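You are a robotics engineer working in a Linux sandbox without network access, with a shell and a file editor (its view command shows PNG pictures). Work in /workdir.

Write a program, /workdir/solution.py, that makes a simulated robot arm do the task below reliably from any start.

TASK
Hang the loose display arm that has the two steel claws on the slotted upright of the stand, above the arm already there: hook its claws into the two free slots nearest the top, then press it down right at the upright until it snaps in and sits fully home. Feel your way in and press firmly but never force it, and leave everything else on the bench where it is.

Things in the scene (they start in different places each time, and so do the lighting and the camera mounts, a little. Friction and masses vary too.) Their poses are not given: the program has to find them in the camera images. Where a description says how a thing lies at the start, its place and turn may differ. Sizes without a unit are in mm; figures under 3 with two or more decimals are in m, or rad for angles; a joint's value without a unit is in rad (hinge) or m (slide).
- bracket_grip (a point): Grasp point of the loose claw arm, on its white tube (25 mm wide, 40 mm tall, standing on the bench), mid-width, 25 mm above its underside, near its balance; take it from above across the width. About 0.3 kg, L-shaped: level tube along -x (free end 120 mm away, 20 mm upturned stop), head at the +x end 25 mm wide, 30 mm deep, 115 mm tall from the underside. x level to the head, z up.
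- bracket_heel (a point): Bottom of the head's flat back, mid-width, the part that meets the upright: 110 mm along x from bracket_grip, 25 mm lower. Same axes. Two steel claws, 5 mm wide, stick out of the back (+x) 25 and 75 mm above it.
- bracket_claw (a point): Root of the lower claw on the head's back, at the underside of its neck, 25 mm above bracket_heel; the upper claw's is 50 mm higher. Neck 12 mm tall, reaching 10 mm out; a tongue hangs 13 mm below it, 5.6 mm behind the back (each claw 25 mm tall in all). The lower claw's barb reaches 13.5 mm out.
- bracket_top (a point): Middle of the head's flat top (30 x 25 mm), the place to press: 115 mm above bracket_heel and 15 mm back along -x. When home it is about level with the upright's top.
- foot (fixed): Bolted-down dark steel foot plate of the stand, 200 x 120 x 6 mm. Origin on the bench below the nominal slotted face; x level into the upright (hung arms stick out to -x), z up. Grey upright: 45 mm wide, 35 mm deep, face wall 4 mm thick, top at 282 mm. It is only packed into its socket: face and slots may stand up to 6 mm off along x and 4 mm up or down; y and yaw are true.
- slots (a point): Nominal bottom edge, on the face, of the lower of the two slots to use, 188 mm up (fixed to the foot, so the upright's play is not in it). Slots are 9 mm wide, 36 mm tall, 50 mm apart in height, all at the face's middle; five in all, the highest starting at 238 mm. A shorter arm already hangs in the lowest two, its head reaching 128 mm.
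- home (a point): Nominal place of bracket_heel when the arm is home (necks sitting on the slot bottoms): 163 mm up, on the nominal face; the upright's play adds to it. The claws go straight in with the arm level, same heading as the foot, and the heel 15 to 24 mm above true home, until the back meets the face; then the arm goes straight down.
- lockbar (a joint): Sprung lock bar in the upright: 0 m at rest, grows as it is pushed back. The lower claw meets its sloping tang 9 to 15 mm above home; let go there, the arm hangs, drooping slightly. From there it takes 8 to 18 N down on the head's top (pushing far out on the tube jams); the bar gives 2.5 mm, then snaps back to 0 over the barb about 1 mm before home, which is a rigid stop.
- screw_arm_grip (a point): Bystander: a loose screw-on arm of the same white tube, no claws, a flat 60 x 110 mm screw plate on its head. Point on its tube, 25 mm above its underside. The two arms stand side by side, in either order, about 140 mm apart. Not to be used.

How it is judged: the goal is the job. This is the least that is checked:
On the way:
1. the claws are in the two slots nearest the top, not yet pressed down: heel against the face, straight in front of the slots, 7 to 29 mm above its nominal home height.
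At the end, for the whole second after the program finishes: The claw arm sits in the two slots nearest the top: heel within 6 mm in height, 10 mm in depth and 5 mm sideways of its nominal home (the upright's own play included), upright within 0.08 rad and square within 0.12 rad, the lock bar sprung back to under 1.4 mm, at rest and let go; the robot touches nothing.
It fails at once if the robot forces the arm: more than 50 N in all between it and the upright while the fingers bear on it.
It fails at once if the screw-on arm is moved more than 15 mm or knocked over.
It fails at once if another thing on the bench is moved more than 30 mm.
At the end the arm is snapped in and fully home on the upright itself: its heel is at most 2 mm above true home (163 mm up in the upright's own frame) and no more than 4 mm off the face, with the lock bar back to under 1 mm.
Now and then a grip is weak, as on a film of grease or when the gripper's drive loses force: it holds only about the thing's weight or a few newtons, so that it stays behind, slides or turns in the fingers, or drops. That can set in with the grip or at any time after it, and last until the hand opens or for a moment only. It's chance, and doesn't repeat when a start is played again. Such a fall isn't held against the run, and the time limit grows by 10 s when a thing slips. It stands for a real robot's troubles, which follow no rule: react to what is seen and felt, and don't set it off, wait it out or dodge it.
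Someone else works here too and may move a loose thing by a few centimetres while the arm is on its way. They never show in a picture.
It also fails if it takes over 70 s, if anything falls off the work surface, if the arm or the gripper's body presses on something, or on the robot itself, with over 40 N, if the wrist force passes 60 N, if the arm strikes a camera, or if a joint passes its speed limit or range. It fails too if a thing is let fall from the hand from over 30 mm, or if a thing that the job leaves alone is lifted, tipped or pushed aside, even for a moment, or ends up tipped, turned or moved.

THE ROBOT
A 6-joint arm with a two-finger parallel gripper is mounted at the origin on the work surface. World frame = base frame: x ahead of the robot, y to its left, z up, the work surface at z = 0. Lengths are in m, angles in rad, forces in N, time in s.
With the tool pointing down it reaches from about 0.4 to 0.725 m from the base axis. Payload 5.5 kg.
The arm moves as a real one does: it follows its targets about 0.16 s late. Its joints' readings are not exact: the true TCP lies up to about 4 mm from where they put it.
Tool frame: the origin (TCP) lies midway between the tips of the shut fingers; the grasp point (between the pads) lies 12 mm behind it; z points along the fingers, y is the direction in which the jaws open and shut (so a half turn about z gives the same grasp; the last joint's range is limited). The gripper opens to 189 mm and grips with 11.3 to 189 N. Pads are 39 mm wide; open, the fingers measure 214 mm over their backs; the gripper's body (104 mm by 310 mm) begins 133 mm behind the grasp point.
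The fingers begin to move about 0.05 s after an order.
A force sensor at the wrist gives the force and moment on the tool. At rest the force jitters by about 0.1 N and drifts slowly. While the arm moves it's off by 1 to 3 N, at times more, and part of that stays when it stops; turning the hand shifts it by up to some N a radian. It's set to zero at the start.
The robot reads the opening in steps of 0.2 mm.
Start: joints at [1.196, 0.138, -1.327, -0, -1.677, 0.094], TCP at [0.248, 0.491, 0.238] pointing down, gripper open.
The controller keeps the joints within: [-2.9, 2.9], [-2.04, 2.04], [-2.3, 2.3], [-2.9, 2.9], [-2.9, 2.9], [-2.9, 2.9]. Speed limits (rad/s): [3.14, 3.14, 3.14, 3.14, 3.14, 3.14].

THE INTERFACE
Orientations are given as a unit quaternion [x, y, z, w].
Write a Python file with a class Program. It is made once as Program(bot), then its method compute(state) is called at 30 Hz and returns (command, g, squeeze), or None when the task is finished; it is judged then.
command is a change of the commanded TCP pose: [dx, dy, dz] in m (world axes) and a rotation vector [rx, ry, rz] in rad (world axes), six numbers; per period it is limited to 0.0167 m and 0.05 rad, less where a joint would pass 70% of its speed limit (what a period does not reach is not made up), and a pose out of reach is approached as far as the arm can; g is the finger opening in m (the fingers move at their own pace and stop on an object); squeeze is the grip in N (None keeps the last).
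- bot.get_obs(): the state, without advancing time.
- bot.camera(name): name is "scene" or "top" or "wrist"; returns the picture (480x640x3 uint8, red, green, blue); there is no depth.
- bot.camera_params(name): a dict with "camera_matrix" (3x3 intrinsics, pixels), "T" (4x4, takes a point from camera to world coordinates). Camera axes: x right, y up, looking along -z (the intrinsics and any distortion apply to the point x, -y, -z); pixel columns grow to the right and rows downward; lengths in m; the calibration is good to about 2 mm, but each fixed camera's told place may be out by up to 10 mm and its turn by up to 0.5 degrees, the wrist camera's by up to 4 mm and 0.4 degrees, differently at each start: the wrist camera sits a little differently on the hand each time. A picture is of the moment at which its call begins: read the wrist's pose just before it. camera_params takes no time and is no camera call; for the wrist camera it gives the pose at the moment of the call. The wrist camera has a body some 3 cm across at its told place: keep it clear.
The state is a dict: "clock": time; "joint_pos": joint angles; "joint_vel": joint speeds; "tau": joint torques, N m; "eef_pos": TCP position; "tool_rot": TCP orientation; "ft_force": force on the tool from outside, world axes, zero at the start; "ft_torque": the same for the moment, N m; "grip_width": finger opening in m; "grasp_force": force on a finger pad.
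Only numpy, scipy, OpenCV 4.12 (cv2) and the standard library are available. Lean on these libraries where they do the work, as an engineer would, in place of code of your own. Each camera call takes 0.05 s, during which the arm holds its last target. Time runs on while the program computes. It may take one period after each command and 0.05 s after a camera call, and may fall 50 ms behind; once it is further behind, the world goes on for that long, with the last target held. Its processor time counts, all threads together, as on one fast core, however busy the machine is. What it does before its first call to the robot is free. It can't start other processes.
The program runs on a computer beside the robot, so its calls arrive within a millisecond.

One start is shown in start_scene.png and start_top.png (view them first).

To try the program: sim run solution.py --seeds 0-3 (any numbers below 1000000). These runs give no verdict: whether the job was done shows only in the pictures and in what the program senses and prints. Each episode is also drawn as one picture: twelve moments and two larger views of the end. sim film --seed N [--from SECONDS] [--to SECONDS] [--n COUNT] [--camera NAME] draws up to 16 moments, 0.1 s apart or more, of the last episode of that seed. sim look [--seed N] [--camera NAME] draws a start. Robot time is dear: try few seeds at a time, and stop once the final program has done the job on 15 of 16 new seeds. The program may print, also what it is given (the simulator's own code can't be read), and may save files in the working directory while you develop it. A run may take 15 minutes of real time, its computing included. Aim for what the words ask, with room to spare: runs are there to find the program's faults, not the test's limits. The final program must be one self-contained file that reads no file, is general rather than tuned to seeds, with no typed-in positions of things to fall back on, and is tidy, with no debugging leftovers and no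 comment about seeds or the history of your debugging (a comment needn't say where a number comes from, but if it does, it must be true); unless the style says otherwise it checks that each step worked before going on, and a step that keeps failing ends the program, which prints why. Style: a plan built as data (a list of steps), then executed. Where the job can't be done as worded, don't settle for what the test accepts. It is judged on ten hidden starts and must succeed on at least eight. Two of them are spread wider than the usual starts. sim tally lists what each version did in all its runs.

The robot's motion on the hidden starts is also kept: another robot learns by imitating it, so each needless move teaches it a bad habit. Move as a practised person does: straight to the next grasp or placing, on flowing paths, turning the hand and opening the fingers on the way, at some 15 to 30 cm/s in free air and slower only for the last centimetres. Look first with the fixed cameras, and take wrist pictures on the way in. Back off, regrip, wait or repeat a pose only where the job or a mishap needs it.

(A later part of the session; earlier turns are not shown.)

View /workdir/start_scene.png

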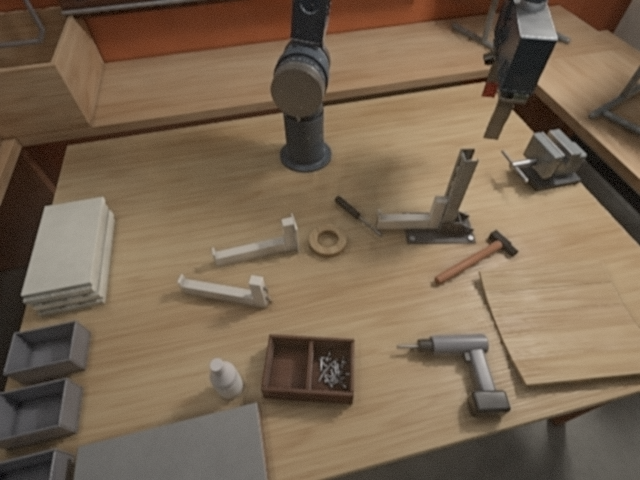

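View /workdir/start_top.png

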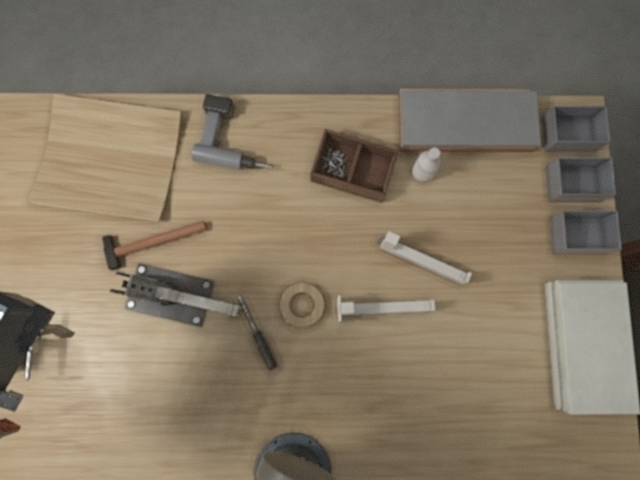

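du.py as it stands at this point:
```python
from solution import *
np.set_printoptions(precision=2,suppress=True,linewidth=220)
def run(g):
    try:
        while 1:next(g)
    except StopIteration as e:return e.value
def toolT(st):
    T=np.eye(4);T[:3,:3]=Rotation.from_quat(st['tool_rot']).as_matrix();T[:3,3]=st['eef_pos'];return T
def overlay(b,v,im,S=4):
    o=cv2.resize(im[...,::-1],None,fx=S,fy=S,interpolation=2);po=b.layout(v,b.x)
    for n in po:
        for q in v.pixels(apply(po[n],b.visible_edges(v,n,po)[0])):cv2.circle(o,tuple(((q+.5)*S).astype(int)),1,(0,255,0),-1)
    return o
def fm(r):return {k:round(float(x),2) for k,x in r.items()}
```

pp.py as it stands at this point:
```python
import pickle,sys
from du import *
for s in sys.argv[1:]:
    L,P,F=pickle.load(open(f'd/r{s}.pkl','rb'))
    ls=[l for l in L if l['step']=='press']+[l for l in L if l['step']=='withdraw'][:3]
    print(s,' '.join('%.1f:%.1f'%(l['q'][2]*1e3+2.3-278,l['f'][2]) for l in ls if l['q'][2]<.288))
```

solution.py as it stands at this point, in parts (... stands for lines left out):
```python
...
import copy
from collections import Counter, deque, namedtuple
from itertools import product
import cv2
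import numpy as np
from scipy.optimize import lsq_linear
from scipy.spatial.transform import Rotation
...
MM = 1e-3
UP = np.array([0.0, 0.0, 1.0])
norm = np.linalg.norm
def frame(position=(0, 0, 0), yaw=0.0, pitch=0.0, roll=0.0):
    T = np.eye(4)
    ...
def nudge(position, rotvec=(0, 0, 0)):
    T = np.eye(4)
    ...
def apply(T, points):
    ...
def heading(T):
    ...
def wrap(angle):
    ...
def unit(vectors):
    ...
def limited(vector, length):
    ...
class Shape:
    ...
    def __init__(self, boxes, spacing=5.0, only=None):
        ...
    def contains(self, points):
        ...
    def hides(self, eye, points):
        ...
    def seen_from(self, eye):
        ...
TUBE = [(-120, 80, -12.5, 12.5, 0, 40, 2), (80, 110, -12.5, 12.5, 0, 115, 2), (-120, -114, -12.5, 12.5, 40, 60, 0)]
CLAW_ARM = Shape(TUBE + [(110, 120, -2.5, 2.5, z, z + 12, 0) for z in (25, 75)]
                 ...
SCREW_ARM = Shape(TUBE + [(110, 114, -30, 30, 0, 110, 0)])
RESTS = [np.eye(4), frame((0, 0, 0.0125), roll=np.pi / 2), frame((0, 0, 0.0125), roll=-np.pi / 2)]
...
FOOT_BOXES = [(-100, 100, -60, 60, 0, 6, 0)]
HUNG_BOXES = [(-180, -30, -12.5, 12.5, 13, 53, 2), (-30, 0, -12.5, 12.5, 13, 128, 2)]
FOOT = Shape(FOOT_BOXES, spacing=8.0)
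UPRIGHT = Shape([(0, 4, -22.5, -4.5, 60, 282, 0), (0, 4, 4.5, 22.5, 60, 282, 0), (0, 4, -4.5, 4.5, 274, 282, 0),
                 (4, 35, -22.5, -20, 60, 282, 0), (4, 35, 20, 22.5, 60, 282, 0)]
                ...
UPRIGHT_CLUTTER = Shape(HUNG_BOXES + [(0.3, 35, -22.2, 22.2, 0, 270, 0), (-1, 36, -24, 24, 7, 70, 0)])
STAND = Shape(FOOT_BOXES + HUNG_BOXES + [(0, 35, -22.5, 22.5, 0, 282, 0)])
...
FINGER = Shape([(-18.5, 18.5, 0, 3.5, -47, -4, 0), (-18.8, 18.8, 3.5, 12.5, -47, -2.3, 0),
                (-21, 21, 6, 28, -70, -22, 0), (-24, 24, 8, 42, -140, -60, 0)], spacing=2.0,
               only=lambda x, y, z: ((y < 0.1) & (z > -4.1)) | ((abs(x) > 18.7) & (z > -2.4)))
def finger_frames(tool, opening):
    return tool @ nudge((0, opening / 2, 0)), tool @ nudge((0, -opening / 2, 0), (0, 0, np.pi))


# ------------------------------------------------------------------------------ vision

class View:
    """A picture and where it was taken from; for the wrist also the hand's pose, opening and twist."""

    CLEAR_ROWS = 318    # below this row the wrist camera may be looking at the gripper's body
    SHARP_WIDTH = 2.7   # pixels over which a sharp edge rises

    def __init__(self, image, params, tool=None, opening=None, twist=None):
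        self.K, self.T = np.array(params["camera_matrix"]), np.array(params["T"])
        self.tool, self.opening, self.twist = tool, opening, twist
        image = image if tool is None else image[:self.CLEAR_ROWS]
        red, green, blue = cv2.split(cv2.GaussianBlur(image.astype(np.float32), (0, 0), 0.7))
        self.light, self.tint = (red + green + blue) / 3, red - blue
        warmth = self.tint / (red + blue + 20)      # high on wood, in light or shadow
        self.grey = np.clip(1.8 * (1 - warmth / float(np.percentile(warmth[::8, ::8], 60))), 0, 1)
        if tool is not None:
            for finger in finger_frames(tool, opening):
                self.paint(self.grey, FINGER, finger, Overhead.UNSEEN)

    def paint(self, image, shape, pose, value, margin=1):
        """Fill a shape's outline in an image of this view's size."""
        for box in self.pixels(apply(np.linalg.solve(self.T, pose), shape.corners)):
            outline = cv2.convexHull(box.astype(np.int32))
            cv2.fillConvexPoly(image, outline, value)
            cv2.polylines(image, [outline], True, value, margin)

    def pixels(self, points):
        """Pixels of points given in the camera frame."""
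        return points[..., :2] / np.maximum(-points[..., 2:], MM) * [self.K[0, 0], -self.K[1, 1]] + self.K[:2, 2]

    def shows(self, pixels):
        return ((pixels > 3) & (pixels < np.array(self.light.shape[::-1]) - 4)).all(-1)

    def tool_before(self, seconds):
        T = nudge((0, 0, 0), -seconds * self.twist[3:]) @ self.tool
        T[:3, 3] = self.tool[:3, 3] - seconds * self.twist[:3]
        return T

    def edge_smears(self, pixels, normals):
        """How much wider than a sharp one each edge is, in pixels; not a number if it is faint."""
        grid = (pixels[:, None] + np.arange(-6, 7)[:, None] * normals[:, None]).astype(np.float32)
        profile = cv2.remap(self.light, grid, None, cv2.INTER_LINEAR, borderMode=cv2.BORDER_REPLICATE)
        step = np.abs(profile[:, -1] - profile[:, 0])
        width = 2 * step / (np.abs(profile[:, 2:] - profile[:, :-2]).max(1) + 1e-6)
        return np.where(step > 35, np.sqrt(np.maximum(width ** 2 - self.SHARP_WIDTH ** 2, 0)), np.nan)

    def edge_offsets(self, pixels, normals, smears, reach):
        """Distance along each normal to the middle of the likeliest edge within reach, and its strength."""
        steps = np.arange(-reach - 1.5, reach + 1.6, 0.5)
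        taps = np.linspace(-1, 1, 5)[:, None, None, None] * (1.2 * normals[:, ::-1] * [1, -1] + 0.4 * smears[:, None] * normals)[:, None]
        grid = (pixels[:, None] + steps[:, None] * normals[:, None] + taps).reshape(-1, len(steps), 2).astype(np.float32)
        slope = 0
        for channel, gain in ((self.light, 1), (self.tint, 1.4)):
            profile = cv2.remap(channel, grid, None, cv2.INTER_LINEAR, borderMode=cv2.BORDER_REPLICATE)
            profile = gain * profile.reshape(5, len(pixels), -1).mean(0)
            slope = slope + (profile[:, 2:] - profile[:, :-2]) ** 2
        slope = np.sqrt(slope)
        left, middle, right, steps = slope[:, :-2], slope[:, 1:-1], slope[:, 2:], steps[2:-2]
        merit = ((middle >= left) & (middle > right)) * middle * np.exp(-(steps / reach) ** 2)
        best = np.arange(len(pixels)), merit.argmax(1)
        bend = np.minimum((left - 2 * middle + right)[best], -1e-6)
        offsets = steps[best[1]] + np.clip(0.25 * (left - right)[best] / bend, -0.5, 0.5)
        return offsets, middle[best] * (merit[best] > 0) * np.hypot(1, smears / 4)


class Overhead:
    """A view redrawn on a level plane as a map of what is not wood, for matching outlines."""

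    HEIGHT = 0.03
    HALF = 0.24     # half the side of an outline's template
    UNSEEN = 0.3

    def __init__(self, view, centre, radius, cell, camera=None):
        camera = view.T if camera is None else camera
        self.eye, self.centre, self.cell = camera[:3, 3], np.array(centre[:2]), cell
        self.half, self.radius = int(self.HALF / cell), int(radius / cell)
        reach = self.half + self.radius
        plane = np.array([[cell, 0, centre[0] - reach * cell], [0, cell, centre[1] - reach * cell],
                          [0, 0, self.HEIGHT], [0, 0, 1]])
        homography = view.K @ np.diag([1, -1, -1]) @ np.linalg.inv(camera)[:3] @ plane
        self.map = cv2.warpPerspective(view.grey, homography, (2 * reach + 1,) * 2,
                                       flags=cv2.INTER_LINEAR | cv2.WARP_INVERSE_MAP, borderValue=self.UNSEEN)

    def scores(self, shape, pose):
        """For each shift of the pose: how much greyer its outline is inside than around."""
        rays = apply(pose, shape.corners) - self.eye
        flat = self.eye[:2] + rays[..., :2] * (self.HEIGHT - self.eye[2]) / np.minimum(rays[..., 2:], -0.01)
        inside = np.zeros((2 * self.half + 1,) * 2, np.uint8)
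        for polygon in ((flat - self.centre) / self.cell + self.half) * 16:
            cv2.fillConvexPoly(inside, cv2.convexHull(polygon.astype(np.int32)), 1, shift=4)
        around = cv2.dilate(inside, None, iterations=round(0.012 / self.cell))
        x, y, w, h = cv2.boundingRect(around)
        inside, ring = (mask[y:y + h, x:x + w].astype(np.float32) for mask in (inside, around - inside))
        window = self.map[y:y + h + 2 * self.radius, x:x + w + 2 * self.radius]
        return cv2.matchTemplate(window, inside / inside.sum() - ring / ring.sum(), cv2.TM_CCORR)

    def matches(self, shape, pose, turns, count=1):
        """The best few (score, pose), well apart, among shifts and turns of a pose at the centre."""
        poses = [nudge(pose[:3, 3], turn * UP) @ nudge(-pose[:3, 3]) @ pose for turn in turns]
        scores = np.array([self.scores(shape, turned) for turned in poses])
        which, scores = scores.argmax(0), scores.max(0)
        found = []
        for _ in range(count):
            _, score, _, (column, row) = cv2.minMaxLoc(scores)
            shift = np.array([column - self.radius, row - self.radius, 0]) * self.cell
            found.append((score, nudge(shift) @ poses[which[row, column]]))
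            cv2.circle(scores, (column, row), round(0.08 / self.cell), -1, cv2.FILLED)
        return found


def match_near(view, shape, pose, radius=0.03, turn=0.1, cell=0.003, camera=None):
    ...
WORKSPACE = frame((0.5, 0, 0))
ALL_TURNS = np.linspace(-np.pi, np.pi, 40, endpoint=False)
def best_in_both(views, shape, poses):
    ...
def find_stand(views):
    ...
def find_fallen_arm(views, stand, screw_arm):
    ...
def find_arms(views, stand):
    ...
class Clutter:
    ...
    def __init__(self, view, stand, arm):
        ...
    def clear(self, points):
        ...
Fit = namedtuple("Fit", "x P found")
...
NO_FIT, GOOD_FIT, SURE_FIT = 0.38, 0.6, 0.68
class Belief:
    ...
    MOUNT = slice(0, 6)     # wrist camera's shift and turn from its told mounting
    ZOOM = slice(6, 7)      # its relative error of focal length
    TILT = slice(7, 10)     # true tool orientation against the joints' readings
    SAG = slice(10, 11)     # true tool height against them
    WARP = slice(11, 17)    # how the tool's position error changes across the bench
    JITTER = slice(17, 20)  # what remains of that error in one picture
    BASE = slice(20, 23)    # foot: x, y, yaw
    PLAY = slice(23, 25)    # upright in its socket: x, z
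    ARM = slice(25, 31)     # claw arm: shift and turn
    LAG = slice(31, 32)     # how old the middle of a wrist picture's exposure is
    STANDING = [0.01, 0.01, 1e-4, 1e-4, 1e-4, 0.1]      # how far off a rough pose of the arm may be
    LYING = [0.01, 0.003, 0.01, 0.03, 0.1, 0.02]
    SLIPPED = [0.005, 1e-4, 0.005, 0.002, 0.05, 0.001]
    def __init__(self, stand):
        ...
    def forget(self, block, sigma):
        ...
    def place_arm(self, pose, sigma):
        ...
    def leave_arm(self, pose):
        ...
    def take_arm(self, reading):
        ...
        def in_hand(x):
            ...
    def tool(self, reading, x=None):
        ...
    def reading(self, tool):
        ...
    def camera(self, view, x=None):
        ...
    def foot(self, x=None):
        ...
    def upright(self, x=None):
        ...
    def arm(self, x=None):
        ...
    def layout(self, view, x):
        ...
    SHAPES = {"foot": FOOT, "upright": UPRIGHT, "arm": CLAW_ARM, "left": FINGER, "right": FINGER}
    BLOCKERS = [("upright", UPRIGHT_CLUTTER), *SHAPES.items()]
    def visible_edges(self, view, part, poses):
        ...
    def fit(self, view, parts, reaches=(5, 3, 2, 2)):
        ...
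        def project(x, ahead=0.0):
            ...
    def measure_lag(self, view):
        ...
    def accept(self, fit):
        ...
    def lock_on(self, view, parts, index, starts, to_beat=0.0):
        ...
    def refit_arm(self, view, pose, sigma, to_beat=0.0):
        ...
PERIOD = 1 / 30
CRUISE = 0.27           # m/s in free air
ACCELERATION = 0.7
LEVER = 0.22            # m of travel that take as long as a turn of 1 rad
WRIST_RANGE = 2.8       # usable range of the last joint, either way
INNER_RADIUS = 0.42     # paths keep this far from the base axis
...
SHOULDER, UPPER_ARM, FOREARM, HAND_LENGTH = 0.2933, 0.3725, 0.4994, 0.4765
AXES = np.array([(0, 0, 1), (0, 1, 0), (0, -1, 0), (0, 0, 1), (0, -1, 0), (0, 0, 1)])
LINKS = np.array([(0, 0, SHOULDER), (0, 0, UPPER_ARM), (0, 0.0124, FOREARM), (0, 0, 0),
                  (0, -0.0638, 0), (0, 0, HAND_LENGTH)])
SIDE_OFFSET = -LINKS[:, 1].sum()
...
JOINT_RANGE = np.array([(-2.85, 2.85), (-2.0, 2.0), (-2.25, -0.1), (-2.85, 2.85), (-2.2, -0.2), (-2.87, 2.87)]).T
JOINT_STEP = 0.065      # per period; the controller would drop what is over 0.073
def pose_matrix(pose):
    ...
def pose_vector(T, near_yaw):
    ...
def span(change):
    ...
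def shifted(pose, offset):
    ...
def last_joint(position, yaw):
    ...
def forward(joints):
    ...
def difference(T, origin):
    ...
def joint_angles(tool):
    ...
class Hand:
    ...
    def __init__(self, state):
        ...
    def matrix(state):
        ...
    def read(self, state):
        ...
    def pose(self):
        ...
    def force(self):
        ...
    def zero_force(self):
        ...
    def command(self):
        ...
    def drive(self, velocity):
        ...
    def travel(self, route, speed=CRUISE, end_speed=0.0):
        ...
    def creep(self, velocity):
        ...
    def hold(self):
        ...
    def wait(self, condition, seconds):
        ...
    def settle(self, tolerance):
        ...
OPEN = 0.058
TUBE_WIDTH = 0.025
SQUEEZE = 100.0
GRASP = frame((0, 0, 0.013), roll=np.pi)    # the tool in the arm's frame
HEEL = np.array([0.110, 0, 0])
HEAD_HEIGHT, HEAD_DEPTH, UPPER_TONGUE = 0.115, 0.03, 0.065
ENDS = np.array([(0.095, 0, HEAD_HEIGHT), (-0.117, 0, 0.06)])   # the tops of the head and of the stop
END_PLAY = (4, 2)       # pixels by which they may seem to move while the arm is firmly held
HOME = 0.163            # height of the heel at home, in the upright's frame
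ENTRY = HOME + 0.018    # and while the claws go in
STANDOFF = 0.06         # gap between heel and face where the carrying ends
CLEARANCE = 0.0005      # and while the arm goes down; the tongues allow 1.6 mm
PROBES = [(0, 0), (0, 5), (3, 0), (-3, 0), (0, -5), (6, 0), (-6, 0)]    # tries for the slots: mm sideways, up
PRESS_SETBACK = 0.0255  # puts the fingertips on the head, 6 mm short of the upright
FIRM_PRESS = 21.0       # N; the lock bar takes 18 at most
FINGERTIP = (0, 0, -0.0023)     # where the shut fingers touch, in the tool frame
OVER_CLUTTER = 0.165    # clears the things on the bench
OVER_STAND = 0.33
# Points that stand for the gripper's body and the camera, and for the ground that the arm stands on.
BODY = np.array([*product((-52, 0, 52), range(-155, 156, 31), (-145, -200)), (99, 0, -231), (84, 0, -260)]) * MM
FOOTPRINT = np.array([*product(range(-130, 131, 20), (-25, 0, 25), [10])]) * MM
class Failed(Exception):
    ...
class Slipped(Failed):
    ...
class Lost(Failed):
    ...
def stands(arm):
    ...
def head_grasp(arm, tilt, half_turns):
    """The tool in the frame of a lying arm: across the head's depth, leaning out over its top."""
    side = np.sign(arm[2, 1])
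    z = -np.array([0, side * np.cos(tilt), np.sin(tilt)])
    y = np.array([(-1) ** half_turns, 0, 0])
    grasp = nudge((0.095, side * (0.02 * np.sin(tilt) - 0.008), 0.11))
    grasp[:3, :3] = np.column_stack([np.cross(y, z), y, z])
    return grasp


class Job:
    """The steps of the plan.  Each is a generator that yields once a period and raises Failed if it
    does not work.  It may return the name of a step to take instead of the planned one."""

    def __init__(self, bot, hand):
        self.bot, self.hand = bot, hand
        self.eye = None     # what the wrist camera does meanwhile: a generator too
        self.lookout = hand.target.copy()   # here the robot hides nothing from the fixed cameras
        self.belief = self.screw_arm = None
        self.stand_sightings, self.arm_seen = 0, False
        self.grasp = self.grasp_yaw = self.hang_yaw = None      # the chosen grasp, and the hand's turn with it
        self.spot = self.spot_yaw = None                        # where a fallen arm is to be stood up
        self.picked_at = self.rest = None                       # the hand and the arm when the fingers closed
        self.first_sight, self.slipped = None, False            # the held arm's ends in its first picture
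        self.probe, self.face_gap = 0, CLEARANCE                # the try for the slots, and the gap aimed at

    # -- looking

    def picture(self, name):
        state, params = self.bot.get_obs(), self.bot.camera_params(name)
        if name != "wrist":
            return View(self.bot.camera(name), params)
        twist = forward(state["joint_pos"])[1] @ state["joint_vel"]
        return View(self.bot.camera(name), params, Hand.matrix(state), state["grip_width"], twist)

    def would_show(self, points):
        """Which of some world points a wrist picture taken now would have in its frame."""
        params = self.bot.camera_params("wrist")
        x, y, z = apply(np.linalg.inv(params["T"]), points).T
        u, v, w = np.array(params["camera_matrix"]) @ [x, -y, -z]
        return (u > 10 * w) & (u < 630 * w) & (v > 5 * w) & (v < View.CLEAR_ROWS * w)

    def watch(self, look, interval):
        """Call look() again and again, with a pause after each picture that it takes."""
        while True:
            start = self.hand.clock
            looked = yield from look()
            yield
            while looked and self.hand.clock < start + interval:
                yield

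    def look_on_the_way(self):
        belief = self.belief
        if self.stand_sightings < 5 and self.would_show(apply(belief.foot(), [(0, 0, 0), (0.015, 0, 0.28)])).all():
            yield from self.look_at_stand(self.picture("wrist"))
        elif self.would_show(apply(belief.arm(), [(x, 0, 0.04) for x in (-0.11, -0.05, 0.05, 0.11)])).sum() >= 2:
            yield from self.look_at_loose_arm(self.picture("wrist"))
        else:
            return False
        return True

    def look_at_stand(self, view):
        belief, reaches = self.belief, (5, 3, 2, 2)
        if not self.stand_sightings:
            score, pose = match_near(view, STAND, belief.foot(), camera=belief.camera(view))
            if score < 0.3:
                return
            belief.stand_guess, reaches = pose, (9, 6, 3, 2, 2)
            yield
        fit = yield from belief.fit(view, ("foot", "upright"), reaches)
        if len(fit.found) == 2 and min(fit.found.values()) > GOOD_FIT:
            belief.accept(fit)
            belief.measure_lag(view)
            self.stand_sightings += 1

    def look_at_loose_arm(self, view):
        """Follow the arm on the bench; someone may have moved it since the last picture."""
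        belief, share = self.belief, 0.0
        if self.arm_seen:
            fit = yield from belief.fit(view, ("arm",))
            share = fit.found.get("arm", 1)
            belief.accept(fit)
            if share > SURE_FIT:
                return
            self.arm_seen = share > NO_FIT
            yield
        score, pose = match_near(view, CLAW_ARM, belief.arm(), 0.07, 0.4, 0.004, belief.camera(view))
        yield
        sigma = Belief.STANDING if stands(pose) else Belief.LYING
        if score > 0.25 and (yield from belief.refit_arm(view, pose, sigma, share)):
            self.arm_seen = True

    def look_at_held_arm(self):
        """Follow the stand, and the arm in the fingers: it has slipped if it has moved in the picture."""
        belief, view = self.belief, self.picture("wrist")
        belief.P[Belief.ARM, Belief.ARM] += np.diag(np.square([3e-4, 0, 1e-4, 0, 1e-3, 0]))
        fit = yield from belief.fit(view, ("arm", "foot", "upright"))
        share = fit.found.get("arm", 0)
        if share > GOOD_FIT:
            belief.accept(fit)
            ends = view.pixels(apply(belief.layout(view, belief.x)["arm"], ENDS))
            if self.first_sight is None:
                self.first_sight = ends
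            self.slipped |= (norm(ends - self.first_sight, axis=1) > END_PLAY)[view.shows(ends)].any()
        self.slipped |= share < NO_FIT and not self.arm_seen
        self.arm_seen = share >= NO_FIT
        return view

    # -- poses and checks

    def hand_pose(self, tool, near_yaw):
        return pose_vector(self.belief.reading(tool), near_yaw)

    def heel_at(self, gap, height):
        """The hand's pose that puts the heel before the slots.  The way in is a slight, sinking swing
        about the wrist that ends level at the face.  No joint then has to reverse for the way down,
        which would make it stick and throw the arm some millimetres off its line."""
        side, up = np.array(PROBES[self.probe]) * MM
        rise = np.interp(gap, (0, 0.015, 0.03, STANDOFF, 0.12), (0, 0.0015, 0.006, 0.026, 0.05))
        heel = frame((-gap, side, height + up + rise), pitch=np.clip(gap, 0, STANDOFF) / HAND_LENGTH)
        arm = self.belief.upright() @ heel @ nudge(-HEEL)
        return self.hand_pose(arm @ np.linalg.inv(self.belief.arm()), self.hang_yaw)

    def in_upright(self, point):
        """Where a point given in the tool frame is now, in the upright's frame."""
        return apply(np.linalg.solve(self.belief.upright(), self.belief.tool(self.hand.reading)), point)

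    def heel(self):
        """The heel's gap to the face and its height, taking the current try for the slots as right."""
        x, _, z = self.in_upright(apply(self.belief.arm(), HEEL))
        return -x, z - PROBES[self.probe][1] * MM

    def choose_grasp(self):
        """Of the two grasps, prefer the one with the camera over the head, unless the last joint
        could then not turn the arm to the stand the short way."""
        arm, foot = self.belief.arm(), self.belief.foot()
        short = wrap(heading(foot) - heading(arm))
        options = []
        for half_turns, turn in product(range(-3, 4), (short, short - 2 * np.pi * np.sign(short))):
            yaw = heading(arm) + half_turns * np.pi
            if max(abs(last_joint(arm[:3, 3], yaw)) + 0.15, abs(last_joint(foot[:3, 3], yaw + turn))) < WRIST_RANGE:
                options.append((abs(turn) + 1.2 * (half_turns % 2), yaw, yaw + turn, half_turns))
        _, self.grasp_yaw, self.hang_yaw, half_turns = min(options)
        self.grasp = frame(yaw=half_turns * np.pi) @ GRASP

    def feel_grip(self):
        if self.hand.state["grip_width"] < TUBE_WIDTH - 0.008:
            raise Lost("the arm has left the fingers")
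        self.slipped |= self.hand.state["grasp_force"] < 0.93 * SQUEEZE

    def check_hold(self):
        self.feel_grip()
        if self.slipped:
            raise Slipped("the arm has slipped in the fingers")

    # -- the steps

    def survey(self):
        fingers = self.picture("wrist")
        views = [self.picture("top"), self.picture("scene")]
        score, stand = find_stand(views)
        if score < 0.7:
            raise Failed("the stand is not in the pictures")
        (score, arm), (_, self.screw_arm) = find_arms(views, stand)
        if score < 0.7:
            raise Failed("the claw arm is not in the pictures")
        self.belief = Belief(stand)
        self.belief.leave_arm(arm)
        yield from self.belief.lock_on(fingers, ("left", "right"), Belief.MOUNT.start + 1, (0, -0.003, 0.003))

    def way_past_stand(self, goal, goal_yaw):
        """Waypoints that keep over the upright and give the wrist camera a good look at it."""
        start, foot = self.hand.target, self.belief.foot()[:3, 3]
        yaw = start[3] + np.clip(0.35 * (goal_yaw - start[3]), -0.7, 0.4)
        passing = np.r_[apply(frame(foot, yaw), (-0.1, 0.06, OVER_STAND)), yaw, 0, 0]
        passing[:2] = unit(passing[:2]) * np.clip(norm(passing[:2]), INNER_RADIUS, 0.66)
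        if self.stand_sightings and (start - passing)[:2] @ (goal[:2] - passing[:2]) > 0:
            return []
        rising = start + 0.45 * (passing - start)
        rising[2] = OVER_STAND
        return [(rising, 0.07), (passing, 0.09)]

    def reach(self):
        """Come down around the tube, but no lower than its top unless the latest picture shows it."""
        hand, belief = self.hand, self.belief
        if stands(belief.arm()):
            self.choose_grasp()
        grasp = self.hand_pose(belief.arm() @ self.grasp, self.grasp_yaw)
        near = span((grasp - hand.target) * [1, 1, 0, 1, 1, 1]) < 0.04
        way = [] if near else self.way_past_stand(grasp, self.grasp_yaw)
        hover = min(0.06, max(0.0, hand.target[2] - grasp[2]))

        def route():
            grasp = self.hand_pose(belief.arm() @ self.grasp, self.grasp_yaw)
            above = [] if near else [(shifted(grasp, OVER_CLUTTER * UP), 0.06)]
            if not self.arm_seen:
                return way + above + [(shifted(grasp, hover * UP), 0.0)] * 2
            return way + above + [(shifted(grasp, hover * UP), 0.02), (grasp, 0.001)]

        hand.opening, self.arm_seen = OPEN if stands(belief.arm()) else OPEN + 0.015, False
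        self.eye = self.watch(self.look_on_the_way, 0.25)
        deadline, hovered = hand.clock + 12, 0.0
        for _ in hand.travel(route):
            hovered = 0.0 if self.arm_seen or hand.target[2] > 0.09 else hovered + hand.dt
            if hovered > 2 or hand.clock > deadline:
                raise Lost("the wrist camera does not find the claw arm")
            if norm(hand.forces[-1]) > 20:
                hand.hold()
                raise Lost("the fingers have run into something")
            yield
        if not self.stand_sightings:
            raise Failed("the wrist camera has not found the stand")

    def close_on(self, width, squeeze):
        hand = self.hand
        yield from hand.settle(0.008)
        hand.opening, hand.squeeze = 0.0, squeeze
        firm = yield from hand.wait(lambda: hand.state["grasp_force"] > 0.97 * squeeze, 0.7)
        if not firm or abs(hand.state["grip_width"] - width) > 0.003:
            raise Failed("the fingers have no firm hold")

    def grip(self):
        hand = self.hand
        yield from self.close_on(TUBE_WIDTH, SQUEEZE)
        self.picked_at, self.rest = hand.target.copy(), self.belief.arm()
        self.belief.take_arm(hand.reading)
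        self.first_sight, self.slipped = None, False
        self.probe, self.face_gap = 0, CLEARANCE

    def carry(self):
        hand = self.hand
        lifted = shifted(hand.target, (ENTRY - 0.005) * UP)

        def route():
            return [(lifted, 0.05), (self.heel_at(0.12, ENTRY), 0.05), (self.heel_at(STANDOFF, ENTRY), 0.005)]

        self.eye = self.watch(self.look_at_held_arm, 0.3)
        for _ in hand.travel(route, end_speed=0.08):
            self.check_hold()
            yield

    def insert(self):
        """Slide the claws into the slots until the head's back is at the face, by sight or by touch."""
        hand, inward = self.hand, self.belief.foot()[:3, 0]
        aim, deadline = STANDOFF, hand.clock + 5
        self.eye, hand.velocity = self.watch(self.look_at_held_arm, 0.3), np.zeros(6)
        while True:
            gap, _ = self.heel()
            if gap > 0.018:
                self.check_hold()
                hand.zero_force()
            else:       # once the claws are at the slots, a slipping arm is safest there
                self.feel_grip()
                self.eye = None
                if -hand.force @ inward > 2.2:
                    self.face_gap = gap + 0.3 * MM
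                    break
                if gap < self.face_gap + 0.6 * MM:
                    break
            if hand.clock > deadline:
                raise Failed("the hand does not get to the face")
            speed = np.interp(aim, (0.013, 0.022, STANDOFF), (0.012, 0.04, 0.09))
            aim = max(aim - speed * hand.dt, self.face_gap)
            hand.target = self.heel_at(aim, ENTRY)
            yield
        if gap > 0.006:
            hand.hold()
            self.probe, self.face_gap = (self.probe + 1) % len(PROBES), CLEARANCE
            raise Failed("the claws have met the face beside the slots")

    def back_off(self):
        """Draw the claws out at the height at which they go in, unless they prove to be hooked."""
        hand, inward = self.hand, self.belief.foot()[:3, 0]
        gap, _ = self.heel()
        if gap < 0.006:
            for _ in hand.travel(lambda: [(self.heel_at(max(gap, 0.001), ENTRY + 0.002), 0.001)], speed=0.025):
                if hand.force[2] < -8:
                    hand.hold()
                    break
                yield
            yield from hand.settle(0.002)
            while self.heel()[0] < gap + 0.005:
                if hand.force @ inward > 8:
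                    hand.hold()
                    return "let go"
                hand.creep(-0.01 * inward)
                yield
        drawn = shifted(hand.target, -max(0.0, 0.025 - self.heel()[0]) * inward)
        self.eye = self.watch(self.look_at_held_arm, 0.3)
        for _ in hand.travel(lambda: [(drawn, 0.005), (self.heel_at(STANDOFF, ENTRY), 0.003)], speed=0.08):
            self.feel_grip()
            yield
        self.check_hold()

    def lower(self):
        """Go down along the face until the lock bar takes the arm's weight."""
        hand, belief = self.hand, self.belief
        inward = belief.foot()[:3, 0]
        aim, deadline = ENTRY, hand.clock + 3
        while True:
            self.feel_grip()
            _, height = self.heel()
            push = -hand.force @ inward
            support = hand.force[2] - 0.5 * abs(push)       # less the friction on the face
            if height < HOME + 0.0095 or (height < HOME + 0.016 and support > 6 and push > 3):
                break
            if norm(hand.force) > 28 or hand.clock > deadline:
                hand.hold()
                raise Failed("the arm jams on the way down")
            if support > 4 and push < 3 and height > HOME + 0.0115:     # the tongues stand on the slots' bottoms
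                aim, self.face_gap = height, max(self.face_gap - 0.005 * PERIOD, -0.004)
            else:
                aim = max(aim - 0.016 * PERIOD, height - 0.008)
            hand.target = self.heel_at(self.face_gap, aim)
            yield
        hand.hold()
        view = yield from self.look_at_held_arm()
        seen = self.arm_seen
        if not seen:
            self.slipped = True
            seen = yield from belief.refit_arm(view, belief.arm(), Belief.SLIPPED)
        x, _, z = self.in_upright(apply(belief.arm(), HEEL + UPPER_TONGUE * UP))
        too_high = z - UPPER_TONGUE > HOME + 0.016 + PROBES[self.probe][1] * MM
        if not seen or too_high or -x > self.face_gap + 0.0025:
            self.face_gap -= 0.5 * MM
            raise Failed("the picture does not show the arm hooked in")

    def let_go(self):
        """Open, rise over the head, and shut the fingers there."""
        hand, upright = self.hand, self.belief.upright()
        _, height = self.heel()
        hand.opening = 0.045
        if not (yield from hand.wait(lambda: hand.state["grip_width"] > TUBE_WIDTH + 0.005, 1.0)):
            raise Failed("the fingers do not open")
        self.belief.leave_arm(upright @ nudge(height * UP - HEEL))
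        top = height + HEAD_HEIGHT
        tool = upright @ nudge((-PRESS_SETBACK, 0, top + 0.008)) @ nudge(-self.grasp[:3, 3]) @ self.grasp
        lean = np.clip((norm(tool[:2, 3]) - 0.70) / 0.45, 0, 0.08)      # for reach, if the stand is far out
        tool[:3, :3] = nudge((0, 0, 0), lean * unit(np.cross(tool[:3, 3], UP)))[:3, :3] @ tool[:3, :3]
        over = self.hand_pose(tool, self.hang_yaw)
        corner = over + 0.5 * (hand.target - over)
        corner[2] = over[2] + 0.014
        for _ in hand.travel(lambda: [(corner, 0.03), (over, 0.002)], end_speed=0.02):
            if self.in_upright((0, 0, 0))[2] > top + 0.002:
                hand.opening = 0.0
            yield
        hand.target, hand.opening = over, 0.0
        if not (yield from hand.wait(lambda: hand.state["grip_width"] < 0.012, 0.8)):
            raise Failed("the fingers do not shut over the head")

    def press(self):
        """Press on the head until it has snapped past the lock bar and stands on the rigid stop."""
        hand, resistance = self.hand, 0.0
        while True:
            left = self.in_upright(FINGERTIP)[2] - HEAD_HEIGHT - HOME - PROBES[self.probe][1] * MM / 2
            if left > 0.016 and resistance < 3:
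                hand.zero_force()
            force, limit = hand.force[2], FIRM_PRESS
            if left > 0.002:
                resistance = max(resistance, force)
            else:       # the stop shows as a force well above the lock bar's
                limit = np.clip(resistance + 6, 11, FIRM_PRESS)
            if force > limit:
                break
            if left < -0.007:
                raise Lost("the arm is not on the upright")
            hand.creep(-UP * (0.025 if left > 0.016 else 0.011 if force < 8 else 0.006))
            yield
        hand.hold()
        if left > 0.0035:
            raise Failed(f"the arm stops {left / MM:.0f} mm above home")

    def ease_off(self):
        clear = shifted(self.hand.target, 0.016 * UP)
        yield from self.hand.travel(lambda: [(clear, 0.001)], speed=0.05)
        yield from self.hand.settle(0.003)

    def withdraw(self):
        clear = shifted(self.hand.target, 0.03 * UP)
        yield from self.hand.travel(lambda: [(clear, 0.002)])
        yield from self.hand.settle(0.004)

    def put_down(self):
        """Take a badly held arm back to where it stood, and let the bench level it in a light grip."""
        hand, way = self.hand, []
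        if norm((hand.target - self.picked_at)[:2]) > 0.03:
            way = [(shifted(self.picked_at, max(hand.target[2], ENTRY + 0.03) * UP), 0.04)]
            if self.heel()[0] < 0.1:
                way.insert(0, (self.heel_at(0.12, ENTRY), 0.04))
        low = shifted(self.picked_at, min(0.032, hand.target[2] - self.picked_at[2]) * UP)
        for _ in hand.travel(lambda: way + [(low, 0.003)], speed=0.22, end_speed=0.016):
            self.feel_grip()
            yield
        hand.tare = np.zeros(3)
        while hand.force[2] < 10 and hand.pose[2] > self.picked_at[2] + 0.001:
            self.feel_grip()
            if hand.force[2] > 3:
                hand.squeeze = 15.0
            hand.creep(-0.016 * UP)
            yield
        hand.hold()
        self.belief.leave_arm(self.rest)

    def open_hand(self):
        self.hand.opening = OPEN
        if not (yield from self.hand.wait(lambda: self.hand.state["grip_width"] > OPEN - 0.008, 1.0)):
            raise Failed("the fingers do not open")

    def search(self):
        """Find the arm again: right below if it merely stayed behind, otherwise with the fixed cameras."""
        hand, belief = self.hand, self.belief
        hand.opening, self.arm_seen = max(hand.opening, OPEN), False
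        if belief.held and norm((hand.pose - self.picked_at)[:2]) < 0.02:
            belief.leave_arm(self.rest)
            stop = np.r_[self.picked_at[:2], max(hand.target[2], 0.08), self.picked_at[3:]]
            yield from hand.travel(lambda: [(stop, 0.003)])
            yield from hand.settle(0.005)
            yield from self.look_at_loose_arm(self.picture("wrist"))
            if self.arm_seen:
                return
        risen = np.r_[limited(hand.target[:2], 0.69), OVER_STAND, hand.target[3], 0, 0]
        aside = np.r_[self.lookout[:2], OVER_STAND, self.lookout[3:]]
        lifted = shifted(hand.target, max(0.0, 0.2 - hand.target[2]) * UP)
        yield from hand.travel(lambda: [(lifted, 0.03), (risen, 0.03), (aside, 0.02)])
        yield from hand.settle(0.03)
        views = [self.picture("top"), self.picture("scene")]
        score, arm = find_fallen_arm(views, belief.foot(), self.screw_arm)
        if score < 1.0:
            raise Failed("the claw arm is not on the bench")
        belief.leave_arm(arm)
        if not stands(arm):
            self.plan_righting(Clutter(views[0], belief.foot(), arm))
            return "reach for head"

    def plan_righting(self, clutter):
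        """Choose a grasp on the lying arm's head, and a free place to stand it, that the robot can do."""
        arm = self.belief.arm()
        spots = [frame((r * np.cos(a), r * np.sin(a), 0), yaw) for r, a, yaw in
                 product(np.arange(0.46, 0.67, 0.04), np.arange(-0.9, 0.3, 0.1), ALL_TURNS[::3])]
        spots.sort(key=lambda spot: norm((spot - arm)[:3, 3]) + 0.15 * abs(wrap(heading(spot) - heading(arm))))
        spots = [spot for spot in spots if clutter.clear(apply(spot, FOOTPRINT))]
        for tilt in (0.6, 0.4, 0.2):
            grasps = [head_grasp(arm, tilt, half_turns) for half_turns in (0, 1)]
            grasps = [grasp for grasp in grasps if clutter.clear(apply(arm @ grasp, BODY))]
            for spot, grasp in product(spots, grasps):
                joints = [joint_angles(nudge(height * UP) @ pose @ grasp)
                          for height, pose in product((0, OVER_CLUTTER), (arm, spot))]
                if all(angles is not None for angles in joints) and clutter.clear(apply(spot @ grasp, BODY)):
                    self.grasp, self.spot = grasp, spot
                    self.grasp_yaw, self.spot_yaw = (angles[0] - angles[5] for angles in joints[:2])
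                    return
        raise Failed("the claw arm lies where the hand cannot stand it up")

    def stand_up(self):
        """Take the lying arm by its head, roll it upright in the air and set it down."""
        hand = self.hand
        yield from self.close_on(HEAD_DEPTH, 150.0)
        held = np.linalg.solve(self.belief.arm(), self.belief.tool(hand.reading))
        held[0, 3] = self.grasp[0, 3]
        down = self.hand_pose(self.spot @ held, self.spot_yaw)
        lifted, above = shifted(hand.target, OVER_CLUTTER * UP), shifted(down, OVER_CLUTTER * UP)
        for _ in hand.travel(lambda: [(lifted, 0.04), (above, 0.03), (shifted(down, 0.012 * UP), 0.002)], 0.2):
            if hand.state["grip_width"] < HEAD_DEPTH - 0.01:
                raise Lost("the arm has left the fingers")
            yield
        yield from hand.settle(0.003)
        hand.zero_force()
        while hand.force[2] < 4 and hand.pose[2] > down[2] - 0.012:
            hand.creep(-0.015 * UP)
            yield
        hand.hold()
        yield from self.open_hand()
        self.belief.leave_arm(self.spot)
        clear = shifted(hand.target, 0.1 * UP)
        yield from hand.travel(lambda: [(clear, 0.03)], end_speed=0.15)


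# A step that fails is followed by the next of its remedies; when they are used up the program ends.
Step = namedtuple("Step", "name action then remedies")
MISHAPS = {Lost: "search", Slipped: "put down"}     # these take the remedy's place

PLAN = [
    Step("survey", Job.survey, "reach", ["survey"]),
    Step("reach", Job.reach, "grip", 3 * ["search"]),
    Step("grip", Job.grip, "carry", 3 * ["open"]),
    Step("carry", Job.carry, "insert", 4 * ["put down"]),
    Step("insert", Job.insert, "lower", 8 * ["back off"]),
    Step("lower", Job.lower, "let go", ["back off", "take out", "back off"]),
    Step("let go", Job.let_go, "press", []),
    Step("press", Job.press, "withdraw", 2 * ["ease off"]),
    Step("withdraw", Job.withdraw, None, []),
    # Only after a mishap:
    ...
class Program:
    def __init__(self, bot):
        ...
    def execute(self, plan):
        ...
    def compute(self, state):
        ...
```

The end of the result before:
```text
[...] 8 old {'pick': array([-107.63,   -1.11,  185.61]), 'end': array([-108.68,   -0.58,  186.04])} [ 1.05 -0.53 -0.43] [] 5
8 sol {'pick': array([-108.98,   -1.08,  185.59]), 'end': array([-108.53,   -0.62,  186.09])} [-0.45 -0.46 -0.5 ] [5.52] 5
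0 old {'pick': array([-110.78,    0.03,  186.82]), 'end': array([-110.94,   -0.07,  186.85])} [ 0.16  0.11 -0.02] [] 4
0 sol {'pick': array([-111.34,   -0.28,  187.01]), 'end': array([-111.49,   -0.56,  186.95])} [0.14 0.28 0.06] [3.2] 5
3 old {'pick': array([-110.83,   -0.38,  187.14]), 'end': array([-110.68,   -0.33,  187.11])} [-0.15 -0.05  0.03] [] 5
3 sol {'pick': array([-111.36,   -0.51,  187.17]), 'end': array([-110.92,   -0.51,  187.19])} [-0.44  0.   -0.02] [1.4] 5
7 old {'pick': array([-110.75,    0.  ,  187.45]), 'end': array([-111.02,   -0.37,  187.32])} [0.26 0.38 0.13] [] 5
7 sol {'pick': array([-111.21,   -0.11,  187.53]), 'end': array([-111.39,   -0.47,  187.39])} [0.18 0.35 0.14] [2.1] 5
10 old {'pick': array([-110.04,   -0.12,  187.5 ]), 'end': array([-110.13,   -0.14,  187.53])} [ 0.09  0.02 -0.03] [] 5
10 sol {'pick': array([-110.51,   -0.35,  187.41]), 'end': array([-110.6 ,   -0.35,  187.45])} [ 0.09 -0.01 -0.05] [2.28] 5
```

```bash
cd /workdir && python3 - <<'E'
a=open('act.py').read()
def rep(s,o,n):
    assert s.count(o)==1,o
    return s.replace(o,n)
def between(s,a_,b_,n):
    i=s.index(a_);j=s.index(b_,i) if b_ else len(s)
    return s[:i]+n+s[j:]
a=between(a,'        """Go down along the face until','        hand.hold()\n        view =','''        """Go down along the face until the tongues are behind it and the lock bar takes the weight."""
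        hand, belief = self.hand, self.belief
        inward = belief.foot()[:3, 0]
        aim, deadline = ENTRY, hand.clock + 3
        while True:
            self.feel_grip()
            _, height = self.heel()
            borne = hand.force[2] - 0.5 * abs(hand.force @ inward) > 7      # by more than the face's friction
            if height < HOME + 0.0095 or (borne and self.touched_face and height < HOME + 0.016):
                break
            if borne or norm(hand.force) > 28 or hand.clock > deadline:
                hand.hold()
                self.face_gap = FEEL_FOR_FACE
                raise Failed("the arm catches on the way down")
            aim = max(aim - 0.016 * PERIOD, height - 0.008)
            hand.target = self.heel_at(self.face_gap, aim)
            yield
''')
a=rep(a,"            self.face_gap -= 0.5 * MM\n","            self.face_gap = FEEL_FOR_FACE\n")
a=rep(a,"PROBES = [","FEEL_FOR_FACE = -0.005  # a gap to aim at that ends in a touch\nPROBES = [")
a=rep(a,'''                if -hand.force @ inward > 2.2:
                    self.face_gap''','''                self.touched_face = -hand.force @ inward > 2.2
                if self.touched_face:
                    self.face_gap''')
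a=rep(a,"self.probe, self.face_gap = (self.probe + 1) % len(PROBES), CLEARANCE","self.probe, self.face_gap = (self.probe + 1) % len(PROBES), FEEL_FOR_FACE")
a=rep(a,"and the gap aimed at\n","and the gap aimed at\n        self.touched_face = False\n")
a=rep(a,'["back off", "take out", "back off"]','["back off", "back off", "take out", "back off"]')
open('act.py','w').write(a)
E
cat vis.py act.py > solution.py; python3 - <<'E'
import pickle
from du import *
L,P,F=pickle.load(open(f'd/r101.pkl','rb'))
print([(n,(g[1]@nudge(x[25:28],x[28:31]))[:2,3],f) for n,t,f,x,g in F if 10<t<16.3 and 'arm' in f][-3:])
n,t,f,x,g=[q for q in F if q[0]==6][-1];b=Belief(g[0]);b.x[:31]=x;b.arm_guess=g[1];I=[]
for k in (7,8,9,10,11,13):
    _,st,p,im=P[k];v=View(im,p,toolT(st),st['grip_width'],np.zeros(6));print(k,st['clock'],[(round(s,2),q[:2,3]) for s,q in [match_near(v,CLAW_ARM,b.arm(),.07,.4,.004,b.camera(v))]])
    I.append(np.vstack([overlay(b,v,im,1)[:330],cv2.cvtColor((v.grey*255).astype(np.uint8),8)]))
cv2.imwrite('d/a.png',np.vstack([np.hstack(I[:3]),np.hstack(I[3:])]))
E
```

View /workdir/d/a.png

```text
[(27, array([ 0.59, -0.36]), {'arm': np.float64(0.08)}), (27, array([ 0.58, -0.37]), {'arm': np.float64(0.17391304347826086)}), (28, array([ 0.58, -0.36]), {'arm': np.float64(0.8571428571428571)})]
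7 3.45 [(0.04, array([ 0.57, -0.3 ]))]
8 3.7 [(0.09, array([ 0.61, -0.3 ]))]
9 3.95 [(0.24, array([ 0.6 , -0.34]))]
10 4.2 [(0.46, array([ 0.6 , -0.33]))]
11 4.65 [(0.44, array([ 0.6 , -0.33]))]
13 5.55 [(0.4, array([ 0.59, -0.34]))]
```

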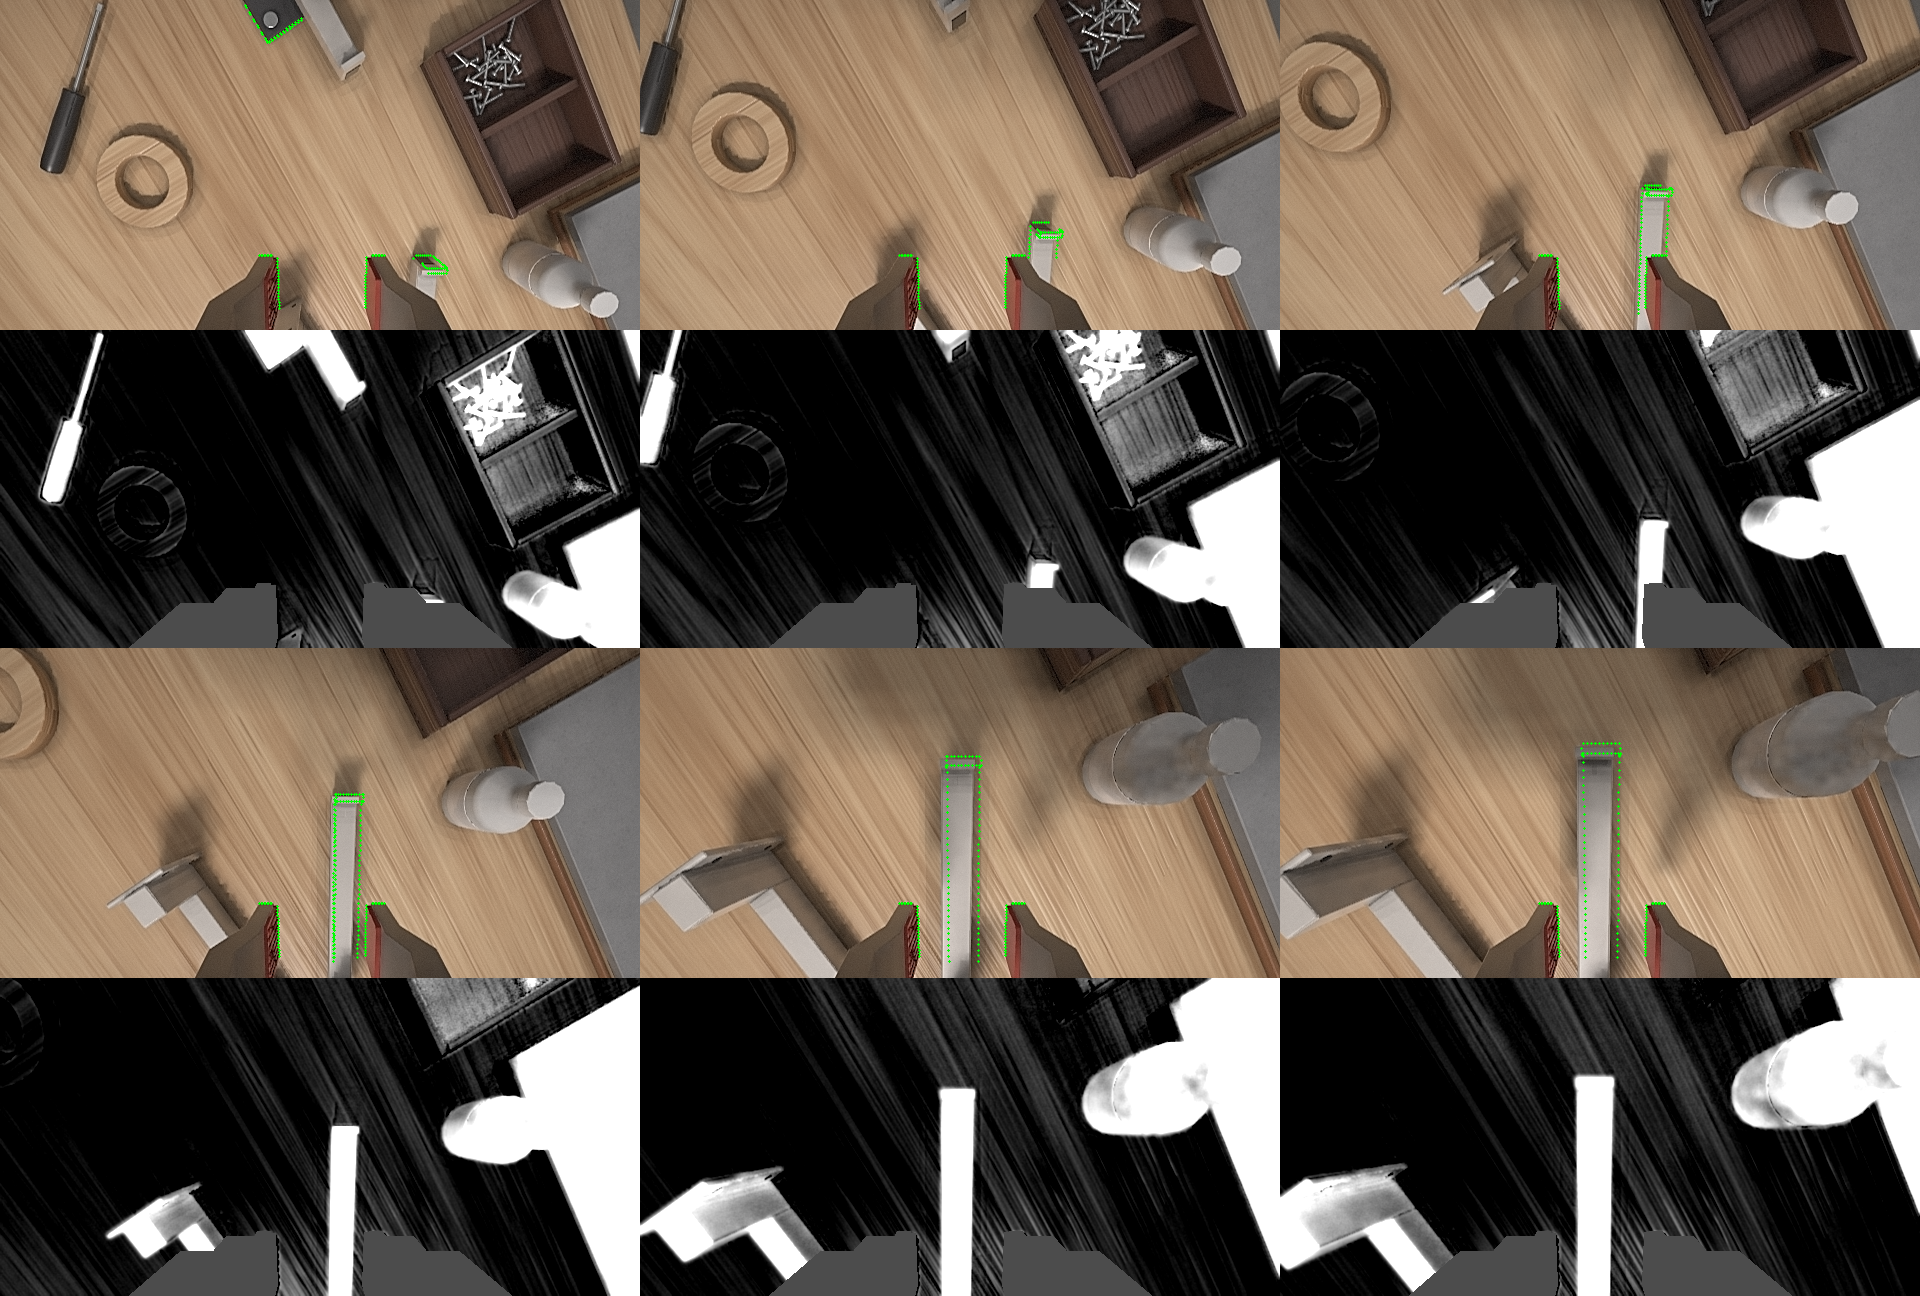

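```bash
cd /workdir && cp solution.py old.py && python3 - <<'E'
v=open('vis.py').read();a=open('act.py').read()
def rep(s,o,n):
    assert s.count(o)==1,o
    return s.replace(o,n)
def between(s,a_,b_,n):
    i=s.index(a_);j=s.index(b_,i) if b_ else len(s)
    return s[:i]+n+s[j:]
v=rep(v,'''        if tool is not None:
            for finger in finger_frames(tool, opening):
                self.paint(self.grey, FINGER, finger, Overhead.UNSEEN)
''','''        self.seen = None
        if tool is not None:
            self.seen = np.ones_like(self.grey)
            for finger in finger_frames(tool, opening):
                self.paint(self.seen, FINGER, finger, 0)
            self.grey *= self.seen
''')
v=rep(v,"    UNSEEN = 0.3\n","    UNSEEN = 0.5    # what a part of the outline scores where a wrist picture does not show it\n")
v=between(v,"        self.map = cv2.warpPerspective","    def scores",'''        warp = dict(M=homography, dsize=(2 * reach + 1,) * 2, flags=cv2.INTER_LINEAR | cv2.WARP_INVERSE_MAP)
        self.map = cv2.warpPerspective(view.grey, **warp)
        self.unseen = None if view.seen is None else 1 - cv2.warpPerspective(view.seen, **warp)

''')
v=between(v,"        window = self.map[y:","    def matches",'''        window = np.s_[y:y + h + 2 * self.radius, x:x + w + 2 * self.radius]
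        scores = cv2.matchTemplate(self.map[window], inside / inside.sum() - ring / ring.sum(), cv2.TM_CCORR)
        if self.unseen is not None:
            scores += self.UNSEEN * cv2.matchTemplate(self.unseen[window], inside / inside.sum(), cv2.TM_CCORR)
        return scores

''')
a=rep(a,"if score > 0.25 and (yield","if score > Overhead.UNSEEN + 0.05 and (yield")
open('vis.py','w').write(v);open('act.py','w').write(a)
E
cat vis.py act.py > solution.py; cat > cm.py <<'E'
import pickle,sys
from du import *
import old,solution
rng=np.random.default_rng(0)
for s in (101,100,0,3,7,10,1,4,5,6,8):
    L,P,F=pickle.load(open(f'd/r{s}.pkl','rb'))
    tg=[l['st']['clock'] for l in L if l['step']=='grip'][0]
    n,t,f,x,g=[q for q in F if q[1]<tg and q[2].get('arm',0)>.7][-1];b=Belief(g[0]);b.arm_guess=g[1];b.x[:len(x)]=x;tr=b.arm();out=[]
    for k in [k for k in range(n-4,n+1) if P[k][0]=='wrist']+([9,10,11] if s==101 else []):
        _,st,p,im=P[k];o=''
        pose=tr@frame((*rng.uniform(-.02,.02,2),0),rng.uniform(-.15,.15))
        for M in(old,solution):
            v=M.View(im,p,toolT(st),st['grip_width'],forward(st['joint_pos'])[1]@st['joint_vel']);sc,q=M.match_near(v,M.CLAW_ARM,pose,.07,.4,.004,b.camera(v));e=np.linalg.solve(tr,q)
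            o+=' %.2f(%d,%d,%.2f)'%(sc,*e[:2,3]*1e3,heading(e))
        out.append(o)
    print(s,' |'.join(out))
E
python3 cm.py
```

```text
101  0.63(-9,0,0.01) 0.73(0,1,0.01) | 0.72(6,0,0.02) 0.76(1,1,0.02) | 0.71(10,-1,0.01) 0.79(-4,0,0.01) | 0.59(2,0,0.00) 0.73(-6,-1,0.00) | 0.42(-4,-1,0.07) 0.65(-10,0,0.07) | 0.23(-33,2,0.01) 0.54(-1,2,0.01) | 0.47(-42,0,0.01) 0.67(-1,0,0.01) | 0.43(-34,0,-0.01) 0.65(3,0,-0.01)
100  0.68(3,0,-0.00) 0.75(-2,0,-0.00) | 0.67(-28,-1,-0.00) 0.76(-4,-1,-0.00) | 0.48(-31,0,-0.01) 0.66(0,0,-0.01) | 0.39(-19,0,-0.01) 0.62(-2,-1,-0.01) | 0.32(-28,0,0.03) 0.60(0,1,0.03)
0  0.41(-7,0,-0.00) 0.65(-2,0,-0.00) | 0.57(-6,0,0.02) 0.75(2,0,0.02) | 0.50(-1,0,-0.01) 0.72(-1,0,-0.01) | 0.41(-10,0,-0.01) 0.67(3,0,-0.01) | 0.34(-6,-1,-0.03) 0.64(2,-2,-0.03)
3  0.57(-3,-1,-0.01) 0.72(0,-1,-0.01) | 0.63(-1,0,0.02) 0.78(-1,0,0.02) | 0.52(-49,0,-0.02) 0.70(3,0,0.03) | 0.43(-1,0,0.00) 0.67(2,0,0.00) | 0.35(1,-1,0.01) 0.63(1,-1,0.01)
7  0.43(-4,0,0.03) 0.64(4,1,0.03) | 0.55(-5,-1,-0.00) 0.71(3,-1,-0.00) | 0.51(0,0,-0.00) 0.72(0,0,-0.00) | 0.40(-11,0,0.03) 0.66(-2,1,0.03) | 0.35(-5,-1,-0.01) 0.63(0,1,0.04)
10  0.68(3,0,0.01) 0.78(3,0,0.01) | 0.58(-2,0,0.02) 0.73(-2,0,0.02) | 0.48(-13,0,0.00) 0.70(1,-1,0.00) | 0.39(-1,0,-0.01) 0.65(-1,0,-0.01) | 0.35(2,0,0.02) 0.64(2,0,0.02)
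1  0.55(-12,0,0.02) 0.68(0,0,0.02) | 0.71(-2,0,-0.02) 0.77(-2,0,-0.02) | 0.63(6,0,-0.02) 0.73(2,1,-0.02) | 0.54(8,0,-0.02) 0.70(8,0,-0.02) | 0.45(12,1,-0.05) 0.65(12,1,-0.05)
4  0.35(6,0,-0.02) 0.59(2,0,-0.02) | 0.51(6,-1,-0.03) 0.67(2,-1,-0.03) | 0.56(1,1,-0.01) 0.70(1,1,-0.01) | 0.53(2,-1,0.02) 0.71(-1,-1,0.02) | 0.47(-4,0,0.04) 0.68(-8,0,0.04)
5  0.39(3,0,0.02) 0.64(3,0,0.02) | 0.54(1,0,-0.01) 0.70(-4,0,0.04) | 0.60(6,0,-0.01) 0.74(1,0,-0.01) | 0.53(-2,0,0.02) 0.71(-2,0,0.02) | 0.45(3,0,-0.06) 0.66(0,1,-0.06)
6  0.58(7,0,-0.04) 0.74(-1,-1,-0.04) | 0.52(-3,0,-0.00) 0.73(-9,0,-0.00) | 0.53(10,0,0.02) 0.73(10,0,0.02) | 0.54(0,0,0.01) 0.74(0,0,0.01) | 0.47(-2,0,0.06) 0.69(-11,-1,0.06)
8  0.62(5,1,-0.02) 0.75(2,0,0.03) | 0.65(3,0,-0.02) 0.76(3,0,-0.02) | 0.57(5,0,0.01) 0.72(5,0,0.01) | 0.49(-2,1,0.00) 0.69(-6,0,0.00) | 0.44(-8,-2,0.05) 0.67(-8,-2,0.05)
```

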